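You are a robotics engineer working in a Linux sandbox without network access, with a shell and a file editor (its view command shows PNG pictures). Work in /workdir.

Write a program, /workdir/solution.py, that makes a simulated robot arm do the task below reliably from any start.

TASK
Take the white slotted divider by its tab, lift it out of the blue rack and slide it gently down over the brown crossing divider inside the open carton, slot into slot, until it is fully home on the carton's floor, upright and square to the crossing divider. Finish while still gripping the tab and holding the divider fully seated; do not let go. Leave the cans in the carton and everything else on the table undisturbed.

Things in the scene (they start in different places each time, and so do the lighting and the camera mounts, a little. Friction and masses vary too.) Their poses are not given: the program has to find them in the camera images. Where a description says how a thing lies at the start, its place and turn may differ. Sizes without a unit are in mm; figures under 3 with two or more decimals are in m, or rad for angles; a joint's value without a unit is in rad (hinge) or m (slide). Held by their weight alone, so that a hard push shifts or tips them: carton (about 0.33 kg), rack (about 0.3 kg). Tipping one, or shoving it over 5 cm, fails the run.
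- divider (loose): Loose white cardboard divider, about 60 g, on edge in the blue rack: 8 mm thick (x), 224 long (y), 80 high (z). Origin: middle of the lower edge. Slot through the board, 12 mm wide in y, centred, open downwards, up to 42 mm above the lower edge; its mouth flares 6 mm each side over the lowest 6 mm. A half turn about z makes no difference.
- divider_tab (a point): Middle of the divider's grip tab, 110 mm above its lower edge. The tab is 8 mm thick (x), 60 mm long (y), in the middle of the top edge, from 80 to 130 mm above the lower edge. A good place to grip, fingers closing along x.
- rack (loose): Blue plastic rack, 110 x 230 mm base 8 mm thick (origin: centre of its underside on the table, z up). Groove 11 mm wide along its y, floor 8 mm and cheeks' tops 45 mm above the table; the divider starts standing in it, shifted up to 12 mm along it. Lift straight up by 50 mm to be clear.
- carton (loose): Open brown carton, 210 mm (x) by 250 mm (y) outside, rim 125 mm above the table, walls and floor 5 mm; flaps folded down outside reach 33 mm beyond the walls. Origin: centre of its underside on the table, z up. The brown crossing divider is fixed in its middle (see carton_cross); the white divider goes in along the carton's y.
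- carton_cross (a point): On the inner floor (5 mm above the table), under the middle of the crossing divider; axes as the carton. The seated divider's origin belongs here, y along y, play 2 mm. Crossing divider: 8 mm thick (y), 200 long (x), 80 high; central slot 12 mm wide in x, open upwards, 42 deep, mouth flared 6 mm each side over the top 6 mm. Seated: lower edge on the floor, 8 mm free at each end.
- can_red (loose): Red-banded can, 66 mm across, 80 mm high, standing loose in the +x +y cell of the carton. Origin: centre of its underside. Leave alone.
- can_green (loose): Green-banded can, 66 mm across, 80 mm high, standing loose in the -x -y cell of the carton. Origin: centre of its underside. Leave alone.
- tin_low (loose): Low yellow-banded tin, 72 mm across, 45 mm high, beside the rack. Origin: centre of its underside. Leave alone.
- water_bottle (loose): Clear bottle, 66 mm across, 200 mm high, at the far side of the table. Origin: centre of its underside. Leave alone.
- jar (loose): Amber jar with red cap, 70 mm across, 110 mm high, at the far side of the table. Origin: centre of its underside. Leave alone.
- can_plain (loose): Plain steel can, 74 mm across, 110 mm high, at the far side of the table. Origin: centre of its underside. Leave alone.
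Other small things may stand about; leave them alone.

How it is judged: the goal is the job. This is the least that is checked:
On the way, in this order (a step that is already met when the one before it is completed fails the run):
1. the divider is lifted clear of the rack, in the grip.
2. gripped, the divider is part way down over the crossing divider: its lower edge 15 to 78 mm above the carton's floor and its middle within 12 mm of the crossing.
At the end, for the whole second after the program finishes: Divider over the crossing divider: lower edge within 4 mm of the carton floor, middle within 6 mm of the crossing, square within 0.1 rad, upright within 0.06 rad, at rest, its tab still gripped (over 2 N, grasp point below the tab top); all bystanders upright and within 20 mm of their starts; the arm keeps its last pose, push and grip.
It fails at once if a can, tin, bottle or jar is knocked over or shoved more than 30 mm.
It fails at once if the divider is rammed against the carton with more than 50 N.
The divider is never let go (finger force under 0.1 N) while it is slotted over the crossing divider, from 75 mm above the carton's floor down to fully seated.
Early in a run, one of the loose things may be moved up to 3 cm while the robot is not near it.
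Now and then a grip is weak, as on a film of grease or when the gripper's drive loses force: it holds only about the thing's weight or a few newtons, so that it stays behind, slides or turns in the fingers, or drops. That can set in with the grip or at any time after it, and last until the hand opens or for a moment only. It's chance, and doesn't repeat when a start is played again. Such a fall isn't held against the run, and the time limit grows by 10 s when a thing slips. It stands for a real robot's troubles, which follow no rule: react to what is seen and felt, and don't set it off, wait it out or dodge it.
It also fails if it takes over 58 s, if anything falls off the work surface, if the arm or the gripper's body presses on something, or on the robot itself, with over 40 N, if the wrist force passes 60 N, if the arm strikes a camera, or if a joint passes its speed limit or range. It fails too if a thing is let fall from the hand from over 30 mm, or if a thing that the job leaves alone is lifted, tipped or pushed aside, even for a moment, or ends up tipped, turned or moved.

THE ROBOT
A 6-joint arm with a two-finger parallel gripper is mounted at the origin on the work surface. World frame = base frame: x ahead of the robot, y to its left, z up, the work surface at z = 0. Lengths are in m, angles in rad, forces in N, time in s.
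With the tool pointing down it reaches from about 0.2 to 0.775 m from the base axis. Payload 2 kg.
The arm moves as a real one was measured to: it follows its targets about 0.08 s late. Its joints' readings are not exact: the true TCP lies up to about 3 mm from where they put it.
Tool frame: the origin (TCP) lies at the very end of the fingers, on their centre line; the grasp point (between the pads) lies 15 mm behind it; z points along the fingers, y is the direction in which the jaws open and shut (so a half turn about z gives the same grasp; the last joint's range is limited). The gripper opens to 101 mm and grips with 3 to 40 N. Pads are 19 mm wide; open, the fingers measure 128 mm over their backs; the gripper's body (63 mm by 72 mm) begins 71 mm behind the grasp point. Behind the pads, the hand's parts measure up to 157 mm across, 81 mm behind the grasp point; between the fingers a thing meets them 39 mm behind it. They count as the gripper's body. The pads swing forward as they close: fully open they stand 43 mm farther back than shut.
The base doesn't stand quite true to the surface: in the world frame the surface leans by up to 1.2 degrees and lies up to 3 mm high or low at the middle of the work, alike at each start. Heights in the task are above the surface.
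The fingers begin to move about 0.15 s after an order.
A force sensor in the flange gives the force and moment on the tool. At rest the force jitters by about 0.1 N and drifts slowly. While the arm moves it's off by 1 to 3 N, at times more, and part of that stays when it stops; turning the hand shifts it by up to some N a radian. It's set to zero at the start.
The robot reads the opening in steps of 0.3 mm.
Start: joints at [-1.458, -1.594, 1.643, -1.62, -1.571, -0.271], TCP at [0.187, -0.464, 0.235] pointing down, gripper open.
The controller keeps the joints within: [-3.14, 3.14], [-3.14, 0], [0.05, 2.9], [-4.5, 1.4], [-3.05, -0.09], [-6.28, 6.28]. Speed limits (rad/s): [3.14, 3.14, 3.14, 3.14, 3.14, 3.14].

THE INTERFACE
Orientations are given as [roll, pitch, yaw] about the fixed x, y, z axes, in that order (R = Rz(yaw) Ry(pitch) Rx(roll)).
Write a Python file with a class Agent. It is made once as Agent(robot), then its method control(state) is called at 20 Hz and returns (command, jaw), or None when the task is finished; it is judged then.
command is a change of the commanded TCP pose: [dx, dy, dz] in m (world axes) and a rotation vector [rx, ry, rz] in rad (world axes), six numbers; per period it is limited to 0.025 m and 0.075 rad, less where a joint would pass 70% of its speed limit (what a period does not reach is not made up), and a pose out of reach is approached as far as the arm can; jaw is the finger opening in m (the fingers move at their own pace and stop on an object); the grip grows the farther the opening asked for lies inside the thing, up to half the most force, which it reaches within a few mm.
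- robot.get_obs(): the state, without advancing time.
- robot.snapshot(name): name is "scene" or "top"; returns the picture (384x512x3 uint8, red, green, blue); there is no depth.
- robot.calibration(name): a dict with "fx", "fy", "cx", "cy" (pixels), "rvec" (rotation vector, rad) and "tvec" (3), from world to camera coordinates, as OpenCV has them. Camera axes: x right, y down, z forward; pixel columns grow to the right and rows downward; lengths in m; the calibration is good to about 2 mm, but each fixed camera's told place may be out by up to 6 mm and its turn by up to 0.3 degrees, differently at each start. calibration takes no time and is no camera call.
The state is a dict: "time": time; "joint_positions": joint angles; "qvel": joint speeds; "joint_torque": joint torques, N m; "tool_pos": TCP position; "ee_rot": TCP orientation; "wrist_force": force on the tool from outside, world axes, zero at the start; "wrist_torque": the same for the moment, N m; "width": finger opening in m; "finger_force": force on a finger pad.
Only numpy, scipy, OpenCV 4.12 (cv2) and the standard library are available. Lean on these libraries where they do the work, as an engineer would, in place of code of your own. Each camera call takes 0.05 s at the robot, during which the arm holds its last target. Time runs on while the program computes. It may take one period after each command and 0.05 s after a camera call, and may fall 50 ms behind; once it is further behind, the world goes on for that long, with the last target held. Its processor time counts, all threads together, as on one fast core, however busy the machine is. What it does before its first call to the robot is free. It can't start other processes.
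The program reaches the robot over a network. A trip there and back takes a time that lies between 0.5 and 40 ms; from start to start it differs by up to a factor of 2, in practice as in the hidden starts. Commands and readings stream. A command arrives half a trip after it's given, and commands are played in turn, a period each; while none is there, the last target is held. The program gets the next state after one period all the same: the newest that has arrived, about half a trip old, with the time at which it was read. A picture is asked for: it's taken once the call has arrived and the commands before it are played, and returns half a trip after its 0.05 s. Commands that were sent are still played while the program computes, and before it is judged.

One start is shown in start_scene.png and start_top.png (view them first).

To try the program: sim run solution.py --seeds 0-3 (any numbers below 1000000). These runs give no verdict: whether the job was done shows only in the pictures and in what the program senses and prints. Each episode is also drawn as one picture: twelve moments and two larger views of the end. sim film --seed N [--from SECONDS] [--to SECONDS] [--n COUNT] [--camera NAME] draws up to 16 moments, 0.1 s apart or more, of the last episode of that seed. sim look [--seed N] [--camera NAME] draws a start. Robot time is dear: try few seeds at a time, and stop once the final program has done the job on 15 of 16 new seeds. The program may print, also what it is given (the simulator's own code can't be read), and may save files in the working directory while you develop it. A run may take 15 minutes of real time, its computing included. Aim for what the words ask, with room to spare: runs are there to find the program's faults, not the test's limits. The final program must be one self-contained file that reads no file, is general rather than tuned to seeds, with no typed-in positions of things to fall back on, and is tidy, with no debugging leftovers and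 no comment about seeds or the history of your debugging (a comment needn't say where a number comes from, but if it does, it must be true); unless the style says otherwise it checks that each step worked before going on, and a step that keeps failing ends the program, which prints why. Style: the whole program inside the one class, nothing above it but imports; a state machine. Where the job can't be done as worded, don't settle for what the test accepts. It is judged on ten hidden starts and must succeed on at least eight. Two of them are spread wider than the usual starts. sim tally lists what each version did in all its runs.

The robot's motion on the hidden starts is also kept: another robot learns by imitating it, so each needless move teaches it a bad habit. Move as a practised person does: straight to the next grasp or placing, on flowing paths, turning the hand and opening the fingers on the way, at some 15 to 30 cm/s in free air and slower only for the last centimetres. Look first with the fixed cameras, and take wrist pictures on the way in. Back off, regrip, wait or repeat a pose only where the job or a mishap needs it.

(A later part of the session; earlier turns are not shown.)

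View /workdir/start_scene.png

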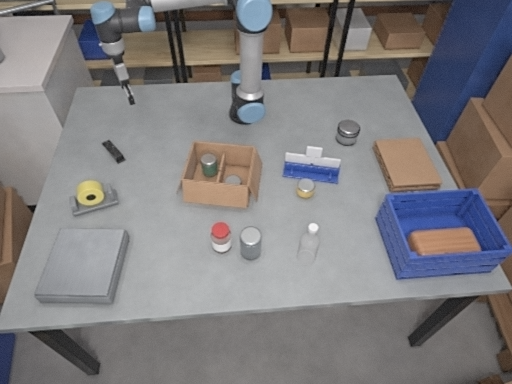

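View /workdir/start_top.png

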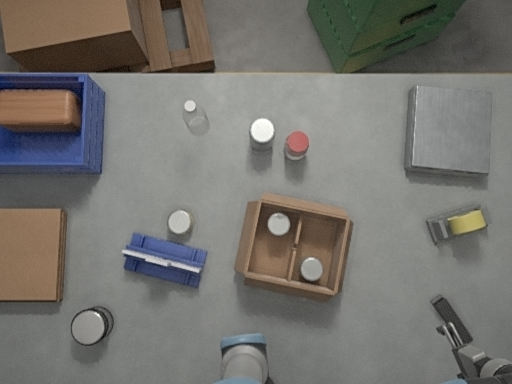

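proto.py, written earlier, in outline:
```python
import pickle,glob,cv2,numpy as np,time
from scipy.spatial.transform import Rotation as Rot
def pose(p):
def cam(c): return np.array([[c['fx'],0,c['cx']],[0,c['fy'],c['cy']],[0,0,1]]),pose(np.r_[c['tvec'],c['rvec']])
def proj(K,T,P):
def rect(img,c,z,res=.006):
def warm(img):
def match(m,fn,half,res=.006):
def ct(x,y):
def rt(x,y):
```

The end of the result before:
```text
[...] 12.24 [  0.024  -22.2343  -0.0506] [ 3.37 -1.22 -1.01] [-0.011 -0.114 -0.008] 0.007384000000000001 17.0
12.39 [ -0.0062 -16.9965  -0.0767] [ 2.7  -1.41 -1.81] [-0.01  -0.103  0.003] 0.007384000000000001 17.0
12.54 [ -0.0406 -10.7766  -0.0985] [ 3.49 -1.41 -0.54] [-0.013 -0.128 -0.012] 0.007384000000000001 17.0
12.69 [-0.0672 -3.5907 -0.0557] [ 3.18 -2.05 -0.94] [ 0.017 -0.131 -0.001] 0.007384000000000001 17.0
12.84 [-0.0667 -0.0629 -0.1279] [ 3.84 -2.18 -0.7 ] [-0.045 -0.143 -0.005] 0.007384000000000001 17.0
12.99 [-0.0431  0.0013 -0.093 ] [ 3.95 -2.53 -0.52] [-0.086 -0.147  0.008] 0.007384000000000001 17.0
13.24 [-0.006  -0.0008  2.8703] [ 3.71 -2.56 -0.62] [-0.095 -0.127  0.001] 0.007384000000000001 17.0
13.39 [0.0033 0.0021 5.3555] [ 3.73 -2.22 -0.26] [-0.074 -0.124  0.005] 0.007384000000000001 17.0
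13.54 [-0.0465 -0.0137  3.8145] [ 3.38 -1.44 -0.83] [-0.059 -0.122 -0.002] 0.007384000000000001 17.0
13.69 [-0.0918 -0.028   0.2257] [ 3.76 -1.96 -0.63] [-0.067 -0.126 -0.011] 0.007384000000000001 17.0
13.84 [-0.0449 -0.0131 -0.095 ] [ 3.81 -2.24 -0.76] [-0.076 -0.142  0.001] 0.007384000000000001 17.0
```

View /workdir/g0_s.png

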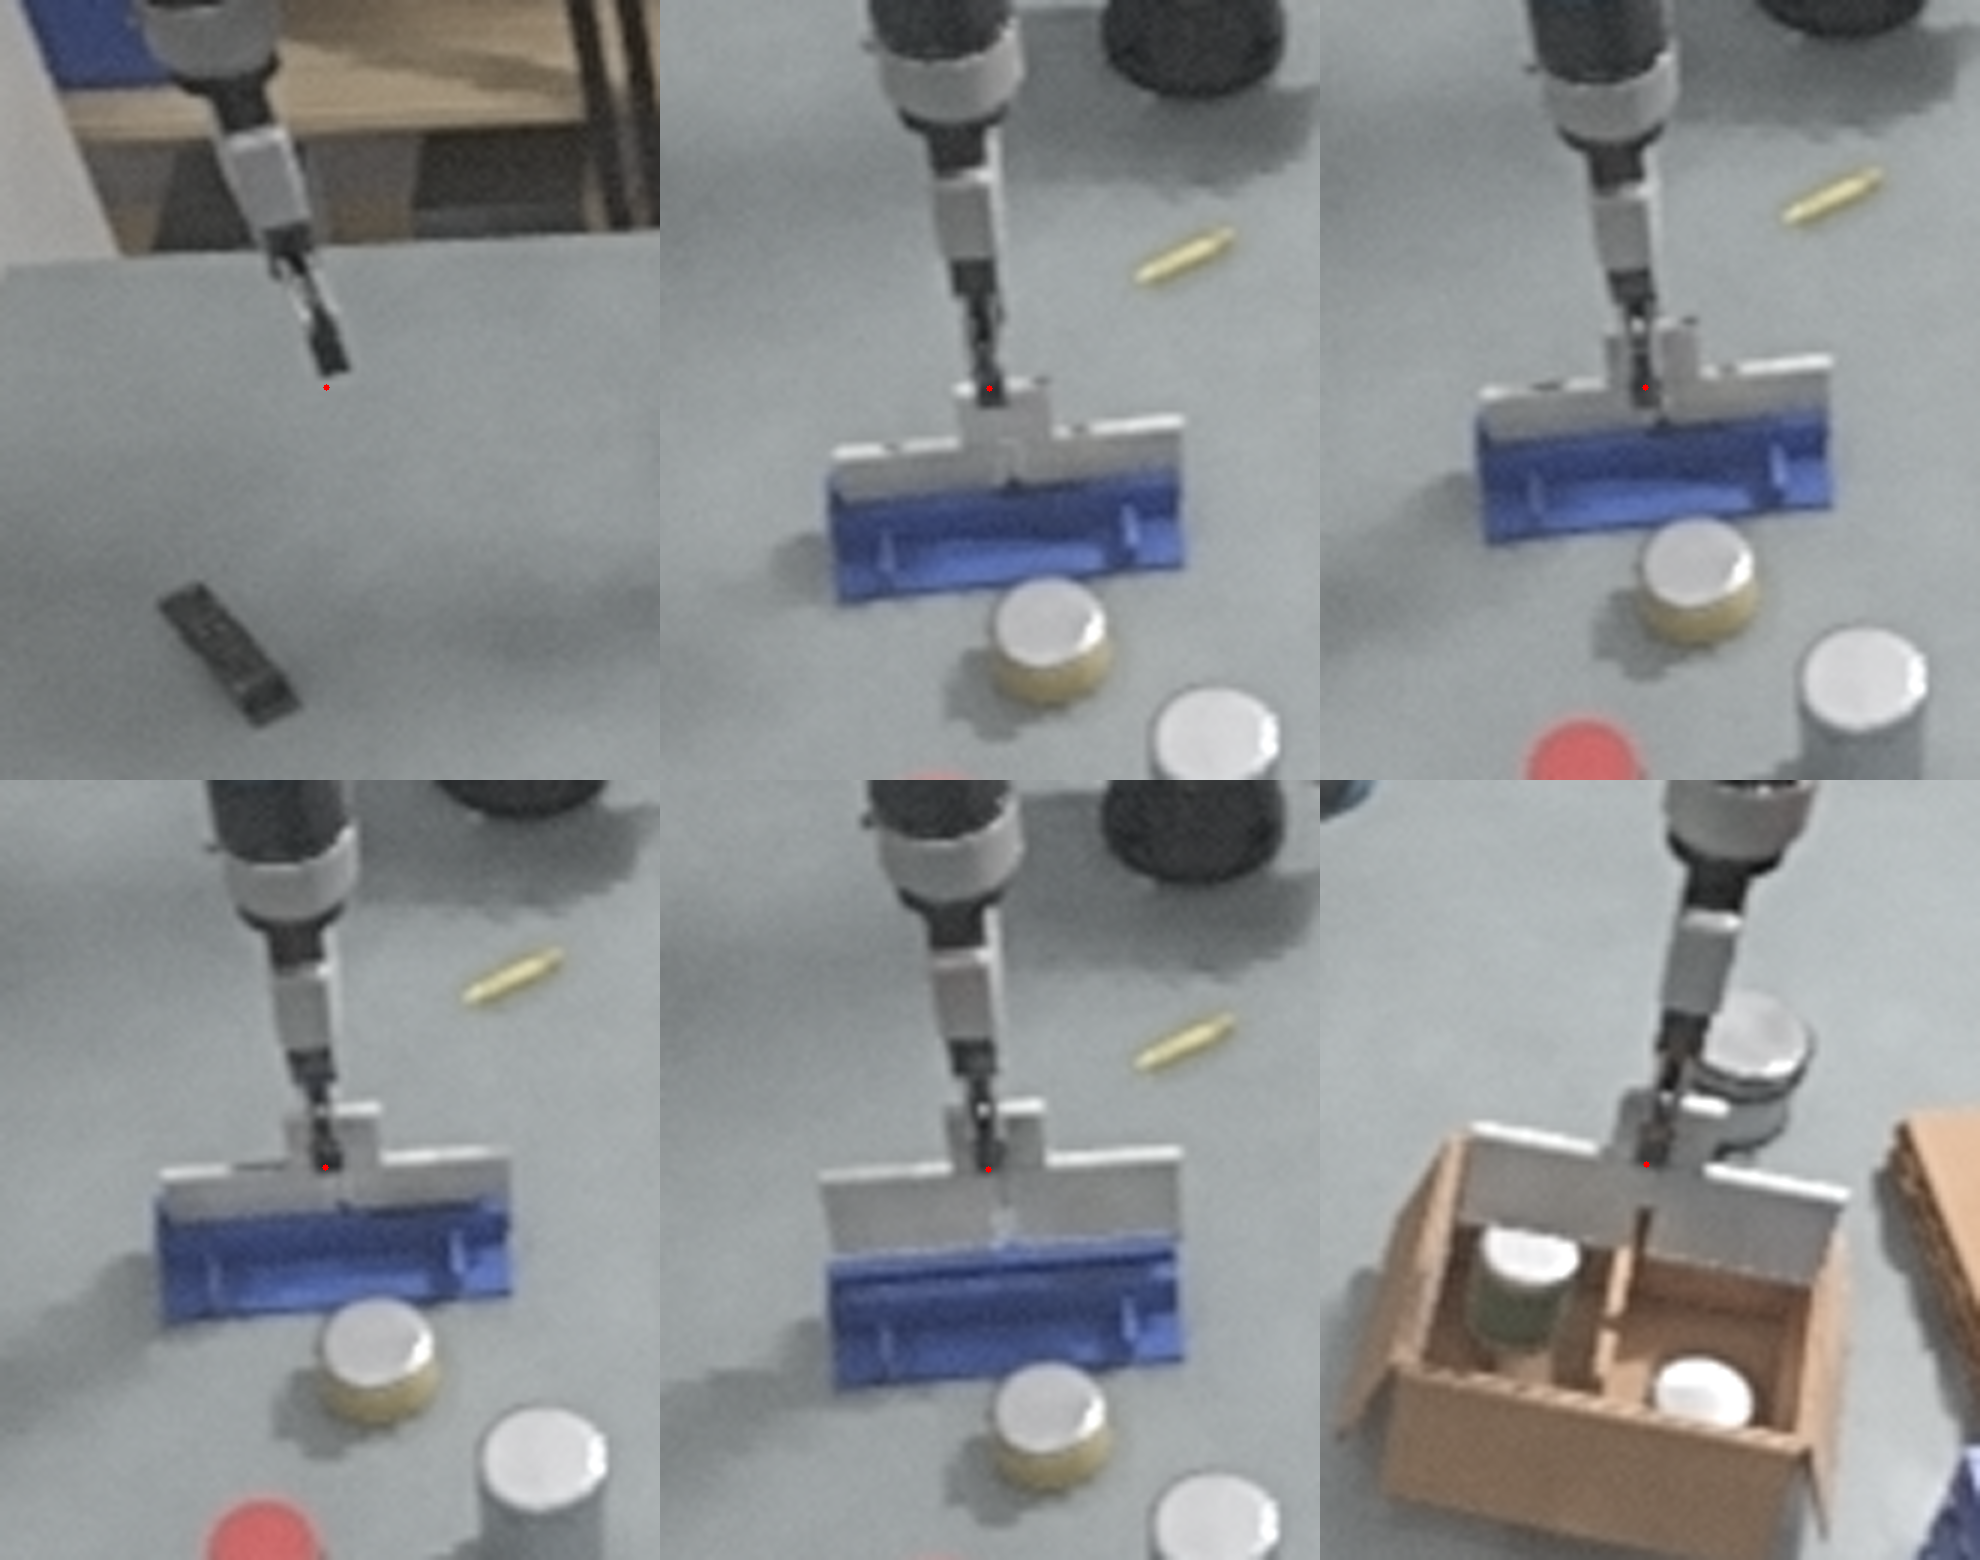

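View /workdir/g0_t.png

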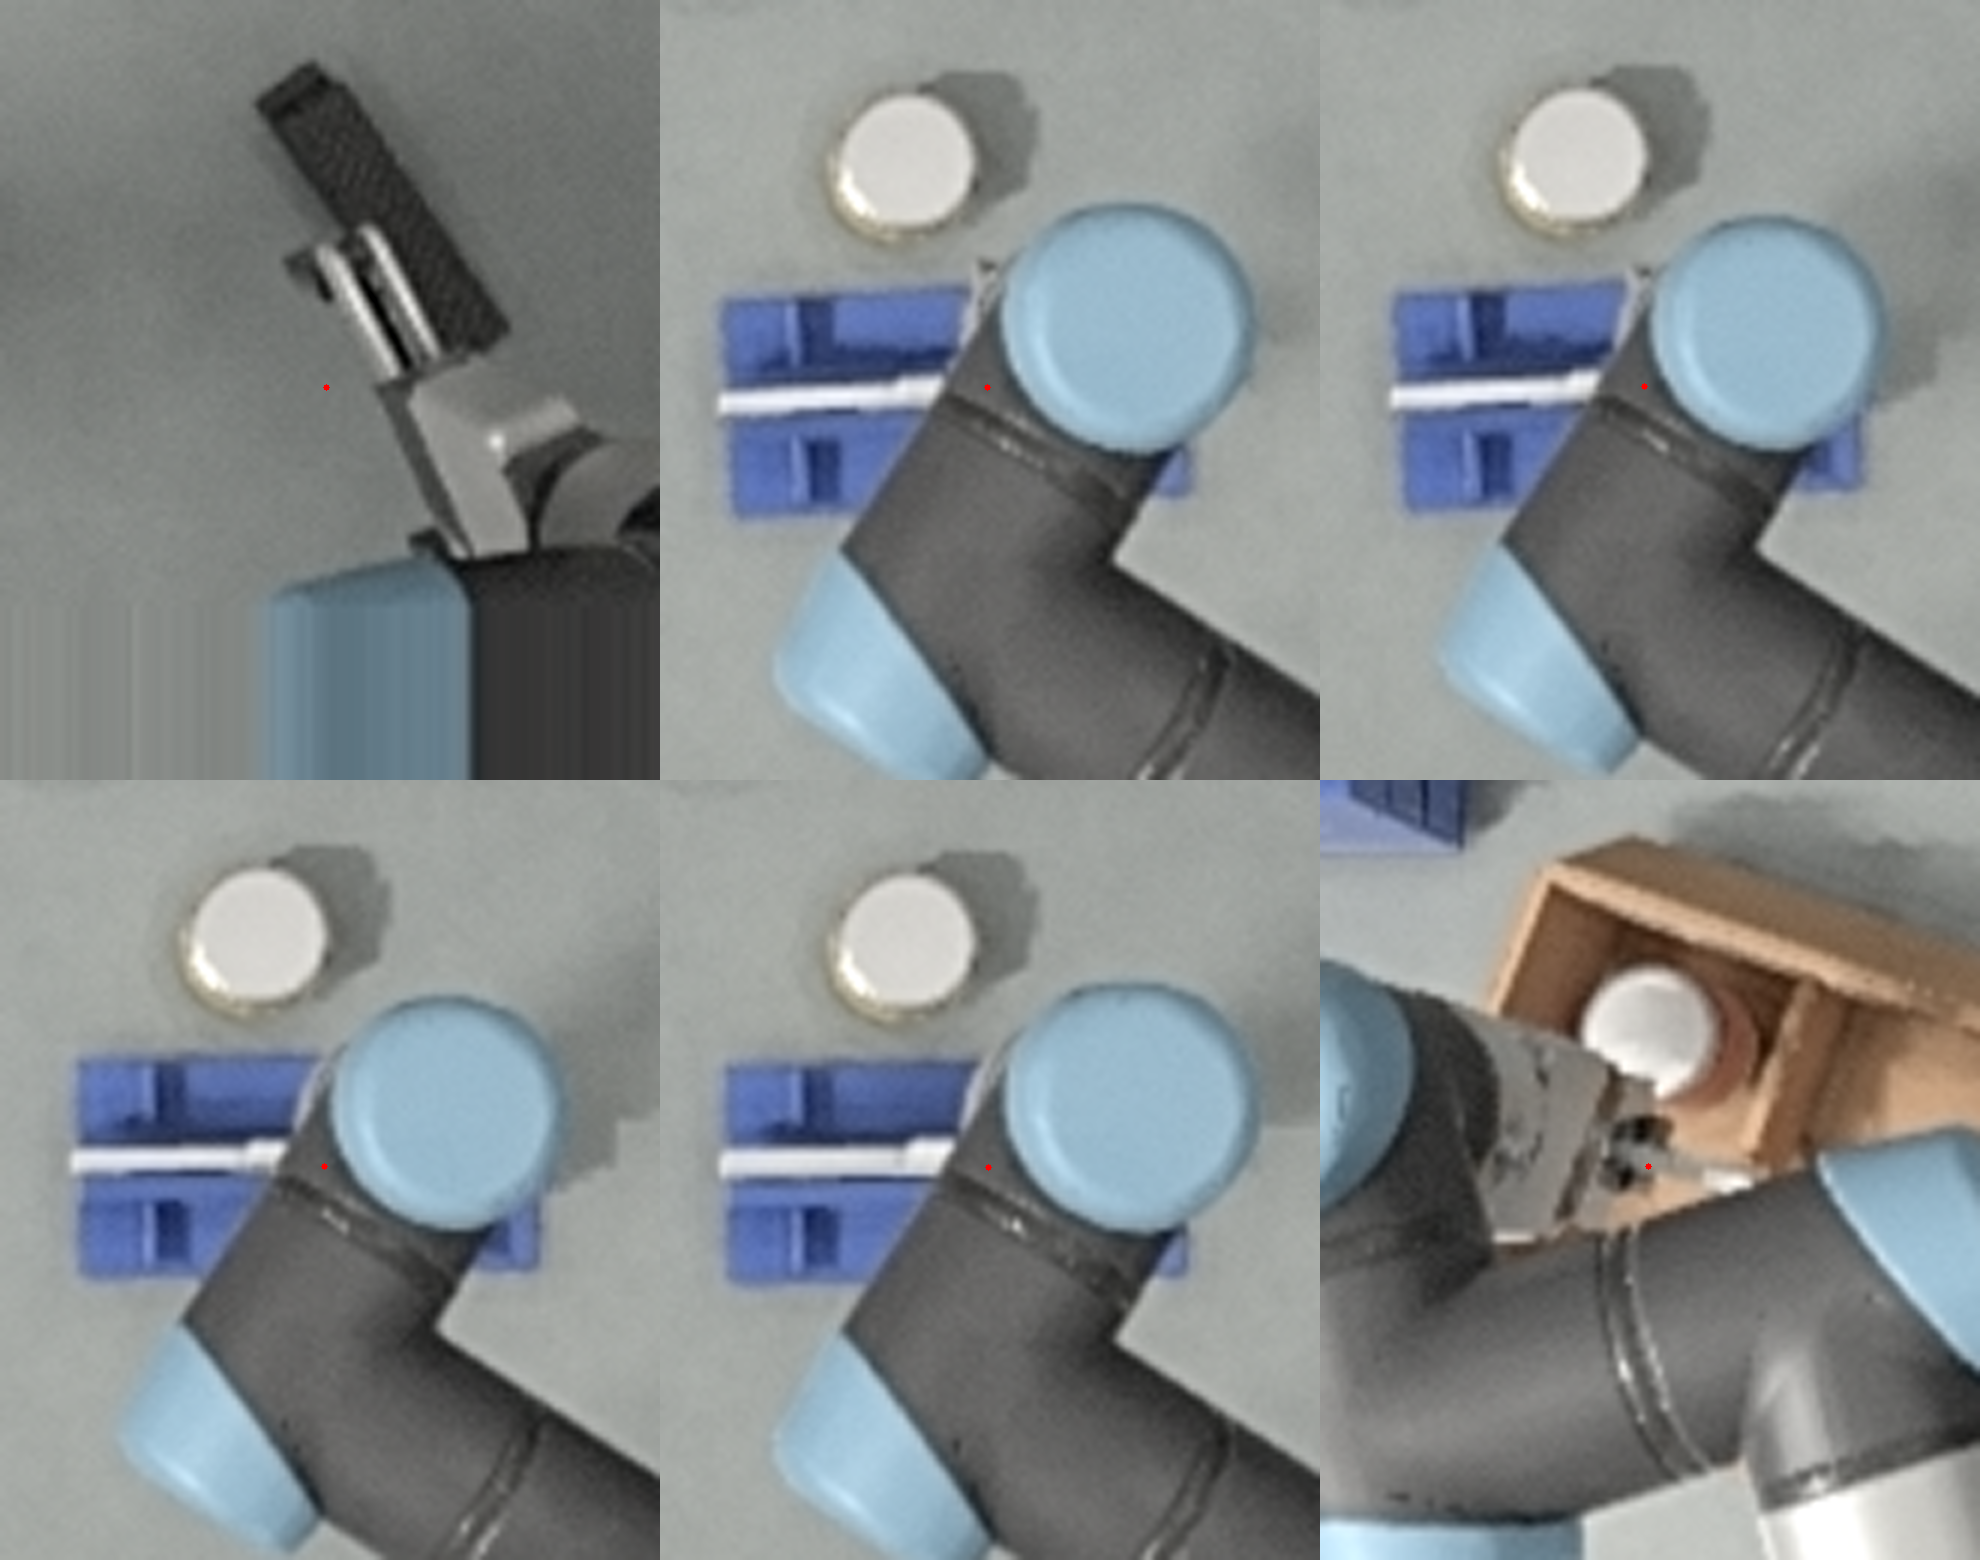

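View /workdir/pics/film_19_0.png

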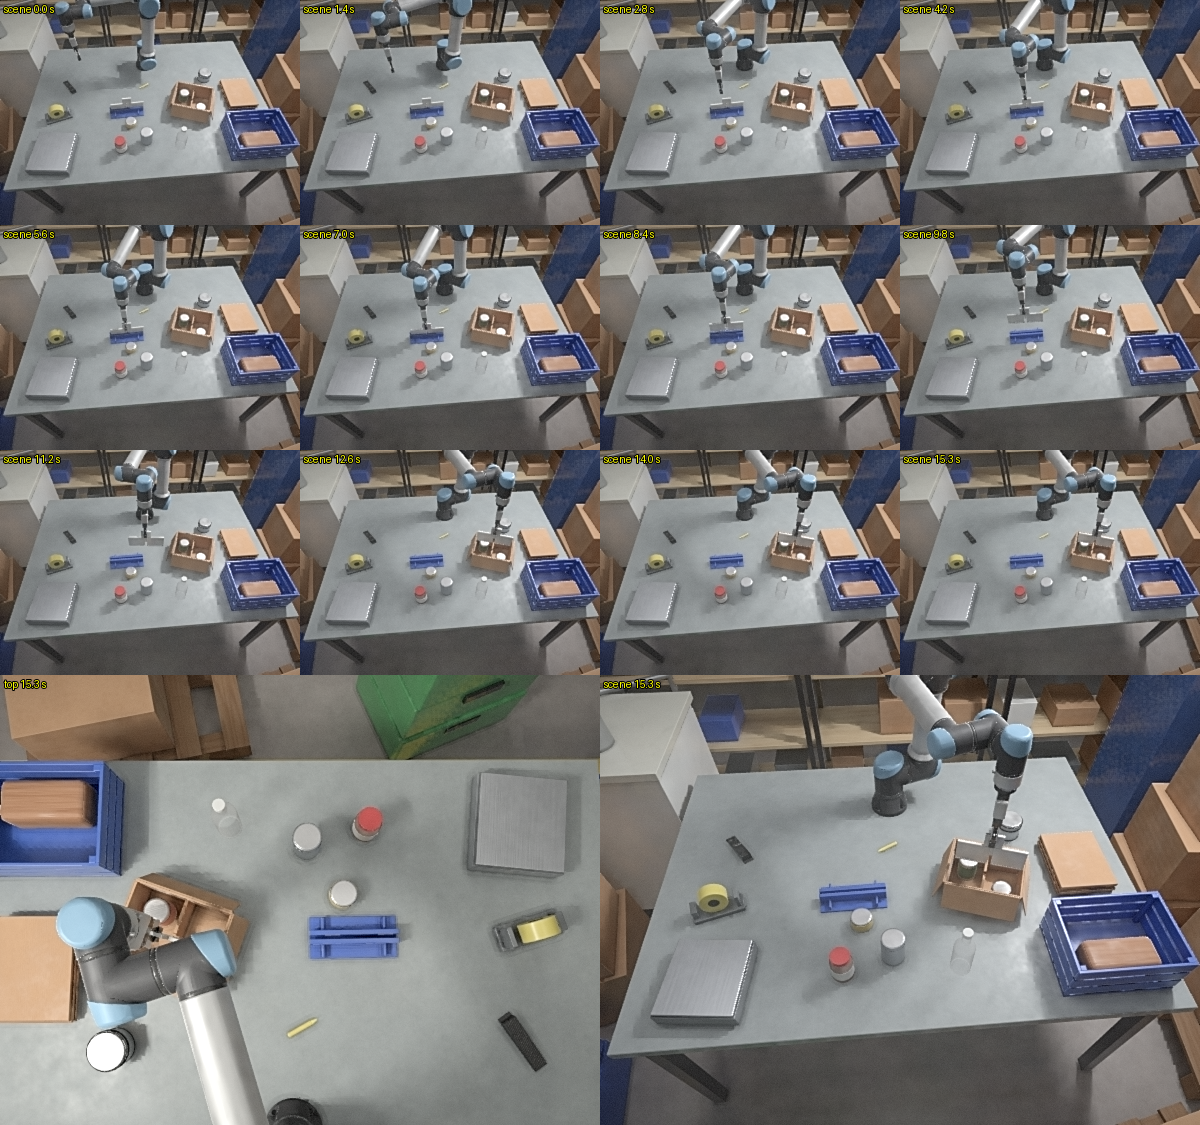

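```bash
cd /workdir; cat > vis.py <<'E'
import cv2
import numpy as np
from scipy.linalg import block_diag
from scipy.spatial.transform import Rotation


class Agent:
    TABLE = (0.5, 0.0, 0.0, 0.0, 0.0, 0.0)
    FRAMES = ("top", "scene", "carton", "divider", "finger")
    BRIGHT, BROWN, PLAIN = range(3)
    TIP_OUT, TIP_BACK = .005, 0.

    def __init__(self, robot):
        self.robot = robot
        cv2.setNumThreads(1)
        self.models = {"carton": self.carton_model(), "divider": self.divider_model(), "finger": self.finger_model()}
        self.table = self.pose(self.TABLE)
        self.frame = {name: np.eye(4) for name in self.FRAMES}
        self.parent = {"carton": "table", "divider": "table", "finger": "tool"}
        camera = [0.003] * 3 + [0.0025] * 3
        self.cov = np.diag(np.square(camera * 2 + [0.0] * 12 + [0.0005, 0.0005, 0.002, 0, 0, 0]))
        self.lens = {}
        for name in ("top", "scene"):
            c = robot.calibration(name)
            self.lens[name] = np.array([[c["fx"], 0, c["cx"]], [0, c["fy"], c["cy"]], [0, 0, 1]])
            self.frame[name] = np.linalg.inv(self.pose(np.r_[c["tvec"], c["rvec"]]))
        self.tool = np.eye(4)

    @staticmethod
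    def pose(vector):
        matrix = np.eye(4)
        matrix[:3, :3] = cv2.Rodrigues(np.array(vector[3:], float))[0]
        matrix[:3, 3] = vector[:3]
        return matrix

    @staticmethod
    def apply(matrix, points):
        return points @ matrix[:3, :3].T + matrix[:3, 3]

    @staticmethod
    def model(faces, edges):
        rows = []
        for k,(start, end, inward, kind, spacing) in enumerate(edges):
            start, end = np.array(start, float), np.array(end, float)
            length = np.linalg.norm(end - start)
            count = max(1, round(length / spacing))
            for share in (np.arange(count) + 0.5) / count:
                rows.append((start + share * (end - start), (end - start) / length, inward, kind,k))
        points, along, inward, kind,ids = (np.array(column) for column in zip(*rows))
        return {"faces": np.array(faces, float).reshape(-1, 3, 3) / 1000, "points": points / 1000,
                "along": along, "inward": inward, "kind": kind,'id':ids}

    def carton_model(self):
        faces, edges = [], []
        up = np.array([0, 0, 1.0])
        for out, reach, half in (((1, 0, 0), 105, 125), ((-1, 0, 0), 105, 125), ((0, 1, 0), 125, 105), ((0, -1, 0), 125, 105)):
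            out = np.array(out, float)
            side = np.cross(up, out)
            rim, foot = out * reach + up * 125, out * reach
            inner, hem = rim - 5 * out, rim + 33 * out - 85 * up
            a, b = side * (half - 2), side * (half - 10)
            faces += [(rim - side * half, rim + side * half, foot - side * half), (rim - a, rim + a, hem - a)]
            edges += [(inner - b, inner + b, out, self.BRIGHT, 10), (rim - b, rim + b, -out, self.BROWN, 12),
                      (hem - b, hem + b, rim - hem, self.BROWN, 12),
                      (rim - a, hem - a, side, self.BROWN, 15), (rim + a, hem + a, -side, self.BROWN, 15)]
        faces.append(((-105, -125, 0), (105, -125, 0), (-105, 125, 0)))
        for x in (-1, 1):
            for y in (-1, 1):
                edges.append(((14 * x, 4 * y, 85), (95 * x, 4 * y, 85), (0, -y, 0), self.BRIGHT, 12))
        return self.model(faces, edges)

    def divider_model(self):
        faces = [((0, -112, 0), (0, 112, 0), (0, -112, 80)), ((0, -30, 80), (0, 30, 80), (0, -30, 130))]
        edges = []
        for y in (-1, 1):
            for x in (-1, 1):
                edges += [((4 * x, 34 * y, 80), (4 * x, 108 * y, 80), (-x, 0, 0), self.BRIGHT, 8),
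                          ((4 * x, 10 * y, 130), (4 * x, 28 * y, 130), (-x, 0, 0), self.BRIGHT, 8)]
            edges += [((-2, 112 * y, 80), (2, 112 * y, 80), (0, -y, 0), self.BRIGHT, 1.3),
                      ((-2, 30 * y, 130), (2, 30 * y, 130), (0, -y, 0), self.BRIGHT, 2),
                      ((0, 112 * y, 4), (0, 112 * y, 74), (0, -y, 0), self.PLAIN, 6),
                      ((0, 30 * y, 88), (0, 30 * y, 124), (0, -y, 0), self.PLAIN, 6),
                      ((4, 16 * y, 0), (4, 108 * y, 0), (0, 0, 1), self.PLAIN, 12),
                      ((0, 6 * y, 8), (0, 6 * y, 38), (0, y, 0), self.PLAIN, 6)]
        return self.model(faces, edges)

    def finger_model(self):
        edges = [((0, -7, 0), (0, 7, 0), (0, 0, -1), self.BRIGHT, 2.5)]
        edges += [((0, 9.5 * y, 3), (0, 9.5 * y, 20), (0, y, 0), self.BRIGHT, 4) for y in (-1, 1)]
        return self.model([], edges)

    def world(self, body):
        parent = self.table if self.parent[body] == "table" else self.tool
        if body == 'finger':
            return parent @ self.frame[body] @ self.pose((self.width / 2 + self.TIP_OUT, 0, self.TIP_BACK, 0, 0, 0))
        return parent @ self.frame[body]

    def block(self, name):
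        start = 6 * self.FRAMES.index(name)
        return slice(start, start + 6)

    def loosen(self, name, sigma):
        self.cov[self.block(name), self.block(name)] += np.diag(np.square(sigma))

    def pixels(self, camera, points):
        image = points @ self.lens[camera].T
        return image[:, :2] / image[:, 2:]

    @staticmethod
    def blocked(points, faces, beyond):
        """Which sight lines to the points (camera frame) meet a face before `beyond` times their length."""
        corner = faces[:, 0]
        basis = np.stack([corner, faces[:, 1] - corner, faces[:, 2] - corner], axis=2)
        w, u, v = (np.linalg.inv(basis) @ points.T).transpose(1, 0, 2)
        return ((w * beyond > 1) & (u > 0) & (u < w) & (v > 0) & (v < w)).any(axis=0)

    @staticmethod
    def features(picture):
        colour = cv2.GaussianBlur(picture.astype(np.float32), (3, 3), 0.55)
        red, _, blue = cv2.split(colour)
        return cv2.merge([cv2.cvtColor(colour, cv2.COLOR_RGB2GRAY), 300 * (red - blue) / (red + blue + 10)])

    def contrast(self, image, at, normal, kind):
        """Edge strength at the pixels `at` (edge point, trial, 2)."""
        at, step = at.astype(np.float32), 0.6 * normal[:, None].astype(np.float32)
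        rise = cv2.remap(image, at + step, None, cv2.INTER_LINEAR) - cv2.remap(image, at - step, None, cv2.INTER_LINEAR)
        light, warm, kind = rise[..., 0], rise[..., 1], kind[:, None]
        return np.where(kind == self.BRIGHT, light, np.where(kind == self.BROWN, warm, np.sqrt(light**2 + warm**2)))

    def outline(self, camera, body):
        model = self.models[body]
        view = np.linalg.inv(self.frame[camera])
        seen = view @ self.world(body)
        points = self.apply(seen, model["points"])
        at = self.pixels(camera, points)
        along, inward = (self.pixels(camera, points + 1e-4 * model[key] @ seen[:3, :3].T) - at for key in ("along", "inward"))
        normal = along[:, ::-1] * (1, -1) / np.linalg.norm(along, axis=1, keepdims=True)
        normal *= np.sign(np.sum(normal * inward, axis=1, keepdims=True))
        faces = np.concatenate([self.apply(view @ self.world(name), self.models[name]["faces"]) for name in ("carton", "divider")])
        keep = ~self.blocked(points, faces, 0.992) | (body=='finger')
        outside = np.c_[at - 1.5 * normal, np.ones(len(at))] @ np.linalg.inv(self.lens[camera]).T
        keep &= (model["kind"] != self.BROWN) | ~self.blocked(outside, faces, 10)
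        keep &= (model["kind"] != self.PLAIN) | (camera == "scene")
        if body == 'divider':
            keep &= self.apply(np.linalg.inv(self.table) @ self.world(body), model["points"])[:, 2] > 0.052
        points, at, local = points[keep], at[keep], model["points"][keep]
        slope = (self.lens[camera][:2] - at[:, :, None] * (0, 0, 1)) / points[:, 2, None, None]
        turned = slope @ seen[:3, :3]
        by_body = np.concatenate([turned, np.cross(local[:, None], turned)], axis=2)
        by_camera = -np.concatenate([slope, np.cross(points[:, None], slope)], axis=2)
        self.ids = model['id'][keep]
        return at, normal[keep], model["kind"][keep], by_body, by_camera

    def search(self, image, outline, span):
        """The shift of a body, within +-span, that best lays its outline on the picture's edges."""
        at, normal, kind, by_body, _ = outline
        steps = (0.004,) * 3 + (0.05,) * 3
        axes = [np.arange(-round(s / d), round(s / d) + 1) * d for s, d in zip(span, steps)]
        shifts = np.stack(np.meshgrid(*axes), axis=-1).reshape(-1, 6)
        moved = (by_body.astype(np.float32) @ shifts.T.astype(np.float32)).transpose(0, 2, 1)
        strength = np.maximum(self.contrast(image, np.ascontiguousarray(at[:, None].astype(np.float32) + moved), normal, kind), 0)
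        return shifts[np.argmax(np.mean(strength / (strength + 20), axis=0))]

    def measure(self, image, outline, shift, free):
        at, normal, kind, by_body, _ = outline
        slope = np.einsum("ni,nij->nj", normal, by_body)
        offsets = np.linspace(-1.75, 1.75, 15)
        rows = np.arange(len(at))
        shift = shift.copy()
        for scale in (1.0, 0.7, 0.5, 0.5):
            centre = at + by_body @ shift
            profile = self.contrast(image, centre[:, None] + offsets[:, None] * normal[:, None], normal, kind)
            peak = profile.max(axis=1)
            top = np.maximum(profile - 0.7 * peak[:, None], 0) + 1e-6
            miss = top @ offsets / top.sum(axis=1)
            inside = np.abs(offsets[profile.argmax(axis=1)]) < 1.7
            weight = inside * np.clip((peak - 4) / 16, 0, 1) / (1 + (miss / scale) ** 2)
            gap = slope @ shift + miss
            rows = slope[:, free] * weight[:, None]
            damping = np.diag(1 / np.array((0.01,) * 3 + (0.1,) * 3)[free] ** 2)
            shift[free] += np.linalg.solve(rows.T @ slope[:, free] + damping, rows.T @ miss)
        self.dbg=(at,normal,gap,miss,weight,self.ids)
        return shift, gap, weight

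    def find(self, camera, image, body, span):
        outline = self.outline(camera, body)
        return self.measure(image, outline, self.search(image, outline, span), np.array(span) > 0)

    def fuse(self, camera, image, body, span):
        outline = _, normal, _, by_body, by_camera = self.outline(camera, body)
        shift, gap, weight = self.measure(image, outline, self.search(image, outline, span), np.array(span) > 0)
        slope = np.zeros((len(gap), len(self.cov)))
        slope[:, self.block(body)] = np.einsum("ni,nij->nj", normal, by_body)
        slope[:, self.block(camera)] = np.einsum("ni,nij->nj", normal, by_camera)
        weighted = slope.T * weight / 0.6**2
        self.cov = np.linalg.solve(np.eye(len(self.cov)) + self.cov @ weighted @ slope, self.cov)
        change = self.cov @ weighted @ gap
        for name in self.FRAMES:
            self.frame[name] = self.frame[name] @ self.pose(change[self.block(name)])
        return shift, weight.mean()
E
cat > t1.py <<'E'
from proto import *
from vis import Agent
np.set_printoptions(precision=1,suppress=True,linewidth=220)
class R:
    def __init__(s,d):s.d=d
    def calibration(s,n):return s.d[n+'_cal']
def draw(a,img,S=5,size=130):
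    at,n,gap,miss,w,ids=a.dbg;m=at+n*gap[:,None];c=np.round(m.mean(0))-size//2
    im=cv2.resize(cv2.getRectSubPix(img,(size,size),tuple(c+size/2-.5))[...,::-1],None,fx=S,fy=S,interpolation=cv2.INTER_CUBIC)
    for p,ww in zip(m,w):cv2.circle(im,tuple(((p-c+.5)*S).astype(int)),2,(0,255*ww,255*(1-ww)),-1)
    return im
def init(d):
    a=Agent(R(d));c,r=coarse(d)
    a.frame['carton']=np.linalg.inv(a.table)@pose([c[1],c[2],0,0,0,c[3]]);a.frame['divider']=np.linalg.inv(a.table)@pose([r[1],r[2],.008,0,0,r[3]])
    for b,z in (('carton',0),('divider',.008)):
        a.frame[b]=pose([*a.frame[b][:2,3],z,0,0,(c if b=='carton' else r)[3]])
    return a
if __name__=='__main__':
  ims=[];stats={};out=[]
  for d in D:
    a=init(d);row=[];o=[];t=time.time()
    for b in ('carton','divider'):
        for n in ('top','scene'):
            f=a.features(d[n][0])
            for sp in ((.024,.024,0,0,0,.1),(.004,.004,0,0,0,.01)):
                s,g,w=a.find(n,f,b,sp);a.frame[b]=a.frame[b]@pose(s)
            W=a.world(b);o.append(np.r_[W[:2,3],np.arctan2(W[1,0],W[0,0]),w.mean()]*1000);row.append(draw(a,d[n][0],4))
            for i in np.unique(a.ids):
                m=a.ids==i
                if w[m].sum()>.5:stats.setdefault((b,n,i),[]).append((np.average(a.dbg[3][m],weights=w[m]),w[m].mean()))
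    print(o[0],o[1][:3]-o[0][:3],o[1][3:],o[2],o[3][:3]-o[2][:3],o[3][3:],round(time.time()-t,2));ims.append(np.hstack(row));out.append(o)
  for k in range(4):cv2.imwrite('f%d.png'%k,np.vstack(ims[4*k:4*k+4]))
  for k,v in sorted(stats.items()):v=np.array(v);print(k[0],k[1],k[2],len(v),'%.2f %.2f w %.2f'%(v[:,0].mean(),v[:,0].std(),v[:,1].mean()))
E
python3 t1.py
```

View /workdir/f1.png

```text
[ 386.8 -306.7   60.7  395.6] [ 1.4  2.7 -3.5] [363.8] [ 473.4  167.4 -200.   754.5] [ 2.4  2.5 -0.9] [669.7] 0.04
[ 487.7  297.8 -340.8  427.8] [-18.    3.5  -8.7] [406.6] [ 485.1 -149.    44.6  609.3] [-17.8  -0.7  -2.1] [576.9] 0.04
[ 556.1 -214.   310.5  401.9] [ 9.4 -7.6 -5.8] [390.1] [ 579.6  304.1 -275.2  474.7] [ 8.1 -7.7  1.2] [635.3] 0.03
[ 480.9  206.1 -285.8  550.8] [ -6.1   3.4 -16.6] [331.6] [ 511.9 -199.6 -312.2  674.9] [-6.2  5.8  5.4] [501.2] 0.04
[ 510.4 -133.7 -188.   541.7] [-5.8  5.2 -8.7] [385.8] [599.9 239.1 454.5 787.7] [ -2.4   5.7 -32.3] [525.9] 0.04
[ 524.7 -226.5 -154.9  431.7] [ 0.1 -5.   6.6] [331.3] [ 598.2  196.7 -596.9  682.5] [-2.5 -4.   1.1] [647.5] 0.04
[562.2 167.8 -85.4 480. ] [ 3.5  1.9 -5.7] [450.7] [ 489.2 -313.2 -152.6  583.3] [ 2.6 -0.5 -3.8] [599.4] 0.04
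[ 498.6  141.5 -300.7  552.7] [-7.   1.4  8.2] [393.2] [ 568.1 -289.5 -326.7  610.7] [-3.5 -2.   3.8] [606.4] 0.04
[ 527.3  181.6 -248.5  484.8] [ 2.5  5.7 -5.2] [357.] [ 564.7 -265.   -58.2  558.7] [2.7 2.9 1.7] [571.6] 0.04
[451.7 258.  202.8 456.5] [11.3 -2.1 -7.3] [356.8] [ 581.6 -115.8 -194.3  642.5] [ 7.   0.8 -2.3] [634.6] 0.04
[ 442.9 -286.3  191.6  419.2] [-7.1  2.4 -7.4] [333.6] [525.6 283.9 227.9 637.3] [-11.4   3.5   1. ] [611.7] 0.04
[ 511.5  169.2 -324.   463.5] [ 0.9 -3.6  1.3] [407.8] [ 394.1 -155.5 -358.9  705.6] [-1.8 -5.9 -3. ] [520.7] 0.04
[ 549.6 -212.  -224.2  521.3] [ 6.9 -3.2 -3.2] [404.2] [ 516.4  197.8 -219.6  679.4] [ 8.3 -4.7 -4.3] [584.2] 0.04
[ 520.4 -169.2 -167.3  512.7] [-4.3 -2.2  6.3] [317.3] [ 521.3  299.8 -279.5  913.6] [-3.8 -2.6 -2.8] [629.6] 0.04
[ 463.7 -220.2  259.3  484.9] [ 1.2  0.7 -5. ] [317.7] [592.5 140.1 379.3 753.4] [  2.   -2.  -15.8] [638.4] 0.04
[ 501.6  177.  -318.9  469. ] [ 4.3 -0.7  4. ] [356.8] [ 591.4 -143.1  -28.2  781.6] [ 1.1 -0.2 -6.9] [739.6] 0.04
carton scene 0 16 -0.42 0.25 w 0.37
carton scene 2 11 -0.72 0.25 w 0.08
carton scene 3 9 -0.03 0.52 w 0.23
carton scene 4 7 0.08 0.33 w 0.30
carton scene 5 16 -0.04 0.13 w 0.77
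carton scene 6 16 0.68 0.50 w 0.26
carton scene 8 1 0.22 0.00 w 0.29
carton scene 10 16 -0.26 0.16 w 0.65
carton scene 11 1 0.06 0.00 w 0.19
carton scene 12 14 -0.17 0.32 w 0.26
carton scene 13 2 -0.06 0.29 w 0.26
carton scene 14 14 -0.00 0.20 w 0.30
carton scene 15 15 -0.47 0.23 w 0.43
carton scene 16 3 -0.20 0.38 w 0.14
carton scene 17 15 -0.19 0.34 w 0.24
carton scene 18 13 -0.09 0.22 w 0.29
carton scene 19 1 -0.03 0.00 w 0.36
carton scene 20 16 -0.34 0.16 w 0.65
carton scene 21 16 -0.39 0.22 w 0.58
carton scene 22 16 -0.21 0.26 w 0.65
carton scene 23 15 -0.35 0.25 w 0.52
carton top 0 15 -0.34 0.35 w 0.61
carton top 2 16 0.02 0.24 w 0.42
carton top 3 15 -0.07 0.29 w 0.27
carton top 4 15 0.11 0.32 w 0.29
carton top 5 16 -0.40 0.24 w 0.55
carton top 7 16 -0.30 0.15 w 0.37
carton top 8 16 0.06 0.29 w 0.35
carton top 9 15 -0.08 0.27 w 0.30
carton top 10 16 -0.11 0.10 w 0.82
carton top 12 15 -0.24 0.41 w 0.33
carton top 13 16 -0.18 0.27 w 0.29
carton top 14 15 -0.05 0.18 w 0.27
carton top 15 16 -0.22 0.15 w 0.55
carton top 16 1 -0.39 0.00 w 0.08
carton top 17 14 -0.38 0.51 w 0.27
carton top 18 12 -0.02 0.30 w 0.27
carton top 19 14 -0.21 0.32 w 0.27
carton top 20 16 -0.09 0.09 w 0.88
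carton top 21 16 -0.15 0.16 w 0.71
carton top 22 16 -0.05 0.14 w 0.84
carton top 23 16 -0.17 0.18 w 0.68
divider scene 0 16 -0.38 0.13 w 0.56
divider scene 1 15 -0.40 0.10 w 0.60
divider scene 2 16 -0.35 0.18 w 0.64
divider scene 3 16 -0.35 0.12 w 0.62
divider scene 4 15 -0.08 0.24 w 0.78
divider scene 5 14 -0.06 0.18 w 0.84
divider scene 6 13 -0.11 0.16 w 0.67
divider scene 7 16 -0.07 0.19 w 0.62
divider scene 10 16 -0.42 0.09 w 0.54
divider scene 11 15 -0.41 0.08 w 0.59
divider scene 12 16 -0.31 0.10 w 0.66
divider scene 13 15 -0.38 0.08 w 0.64
divider scene 14 15 -0.24 0.31 w 0.68
divider scene 15 15 -0.24 0.28 w 0.65
divider scene 16 16 -0.03 0.20 w 0.61
divider scene 17 16 0.08 0.39 w 0.54
divider top 0 16 -0.40 0.20 w 0.59
divider top 1 14 -0.28 0.20 w 0.75
divider top 2 16 -0.26 0.06 w 0.75
divider top 3 16 -0.38 0.12 w 0.64
divider top 4 16 -0.26 0.28 w 0.73
divider top 5 16 -0.18 0.26 w 0.71
divider top 10 16 -0.37 0.21 w 0.62
divider top 11 15 -0.23 0.23 w 0.73
divider top 12 16 -0.24 0.10 w 0.75
divider top 13 16 -0.39 0.15 w 0.62
divider top 14 16 -0.20 0.23 w 0.80
divider top 15 11 -0.26 0.21 w 0.68
```

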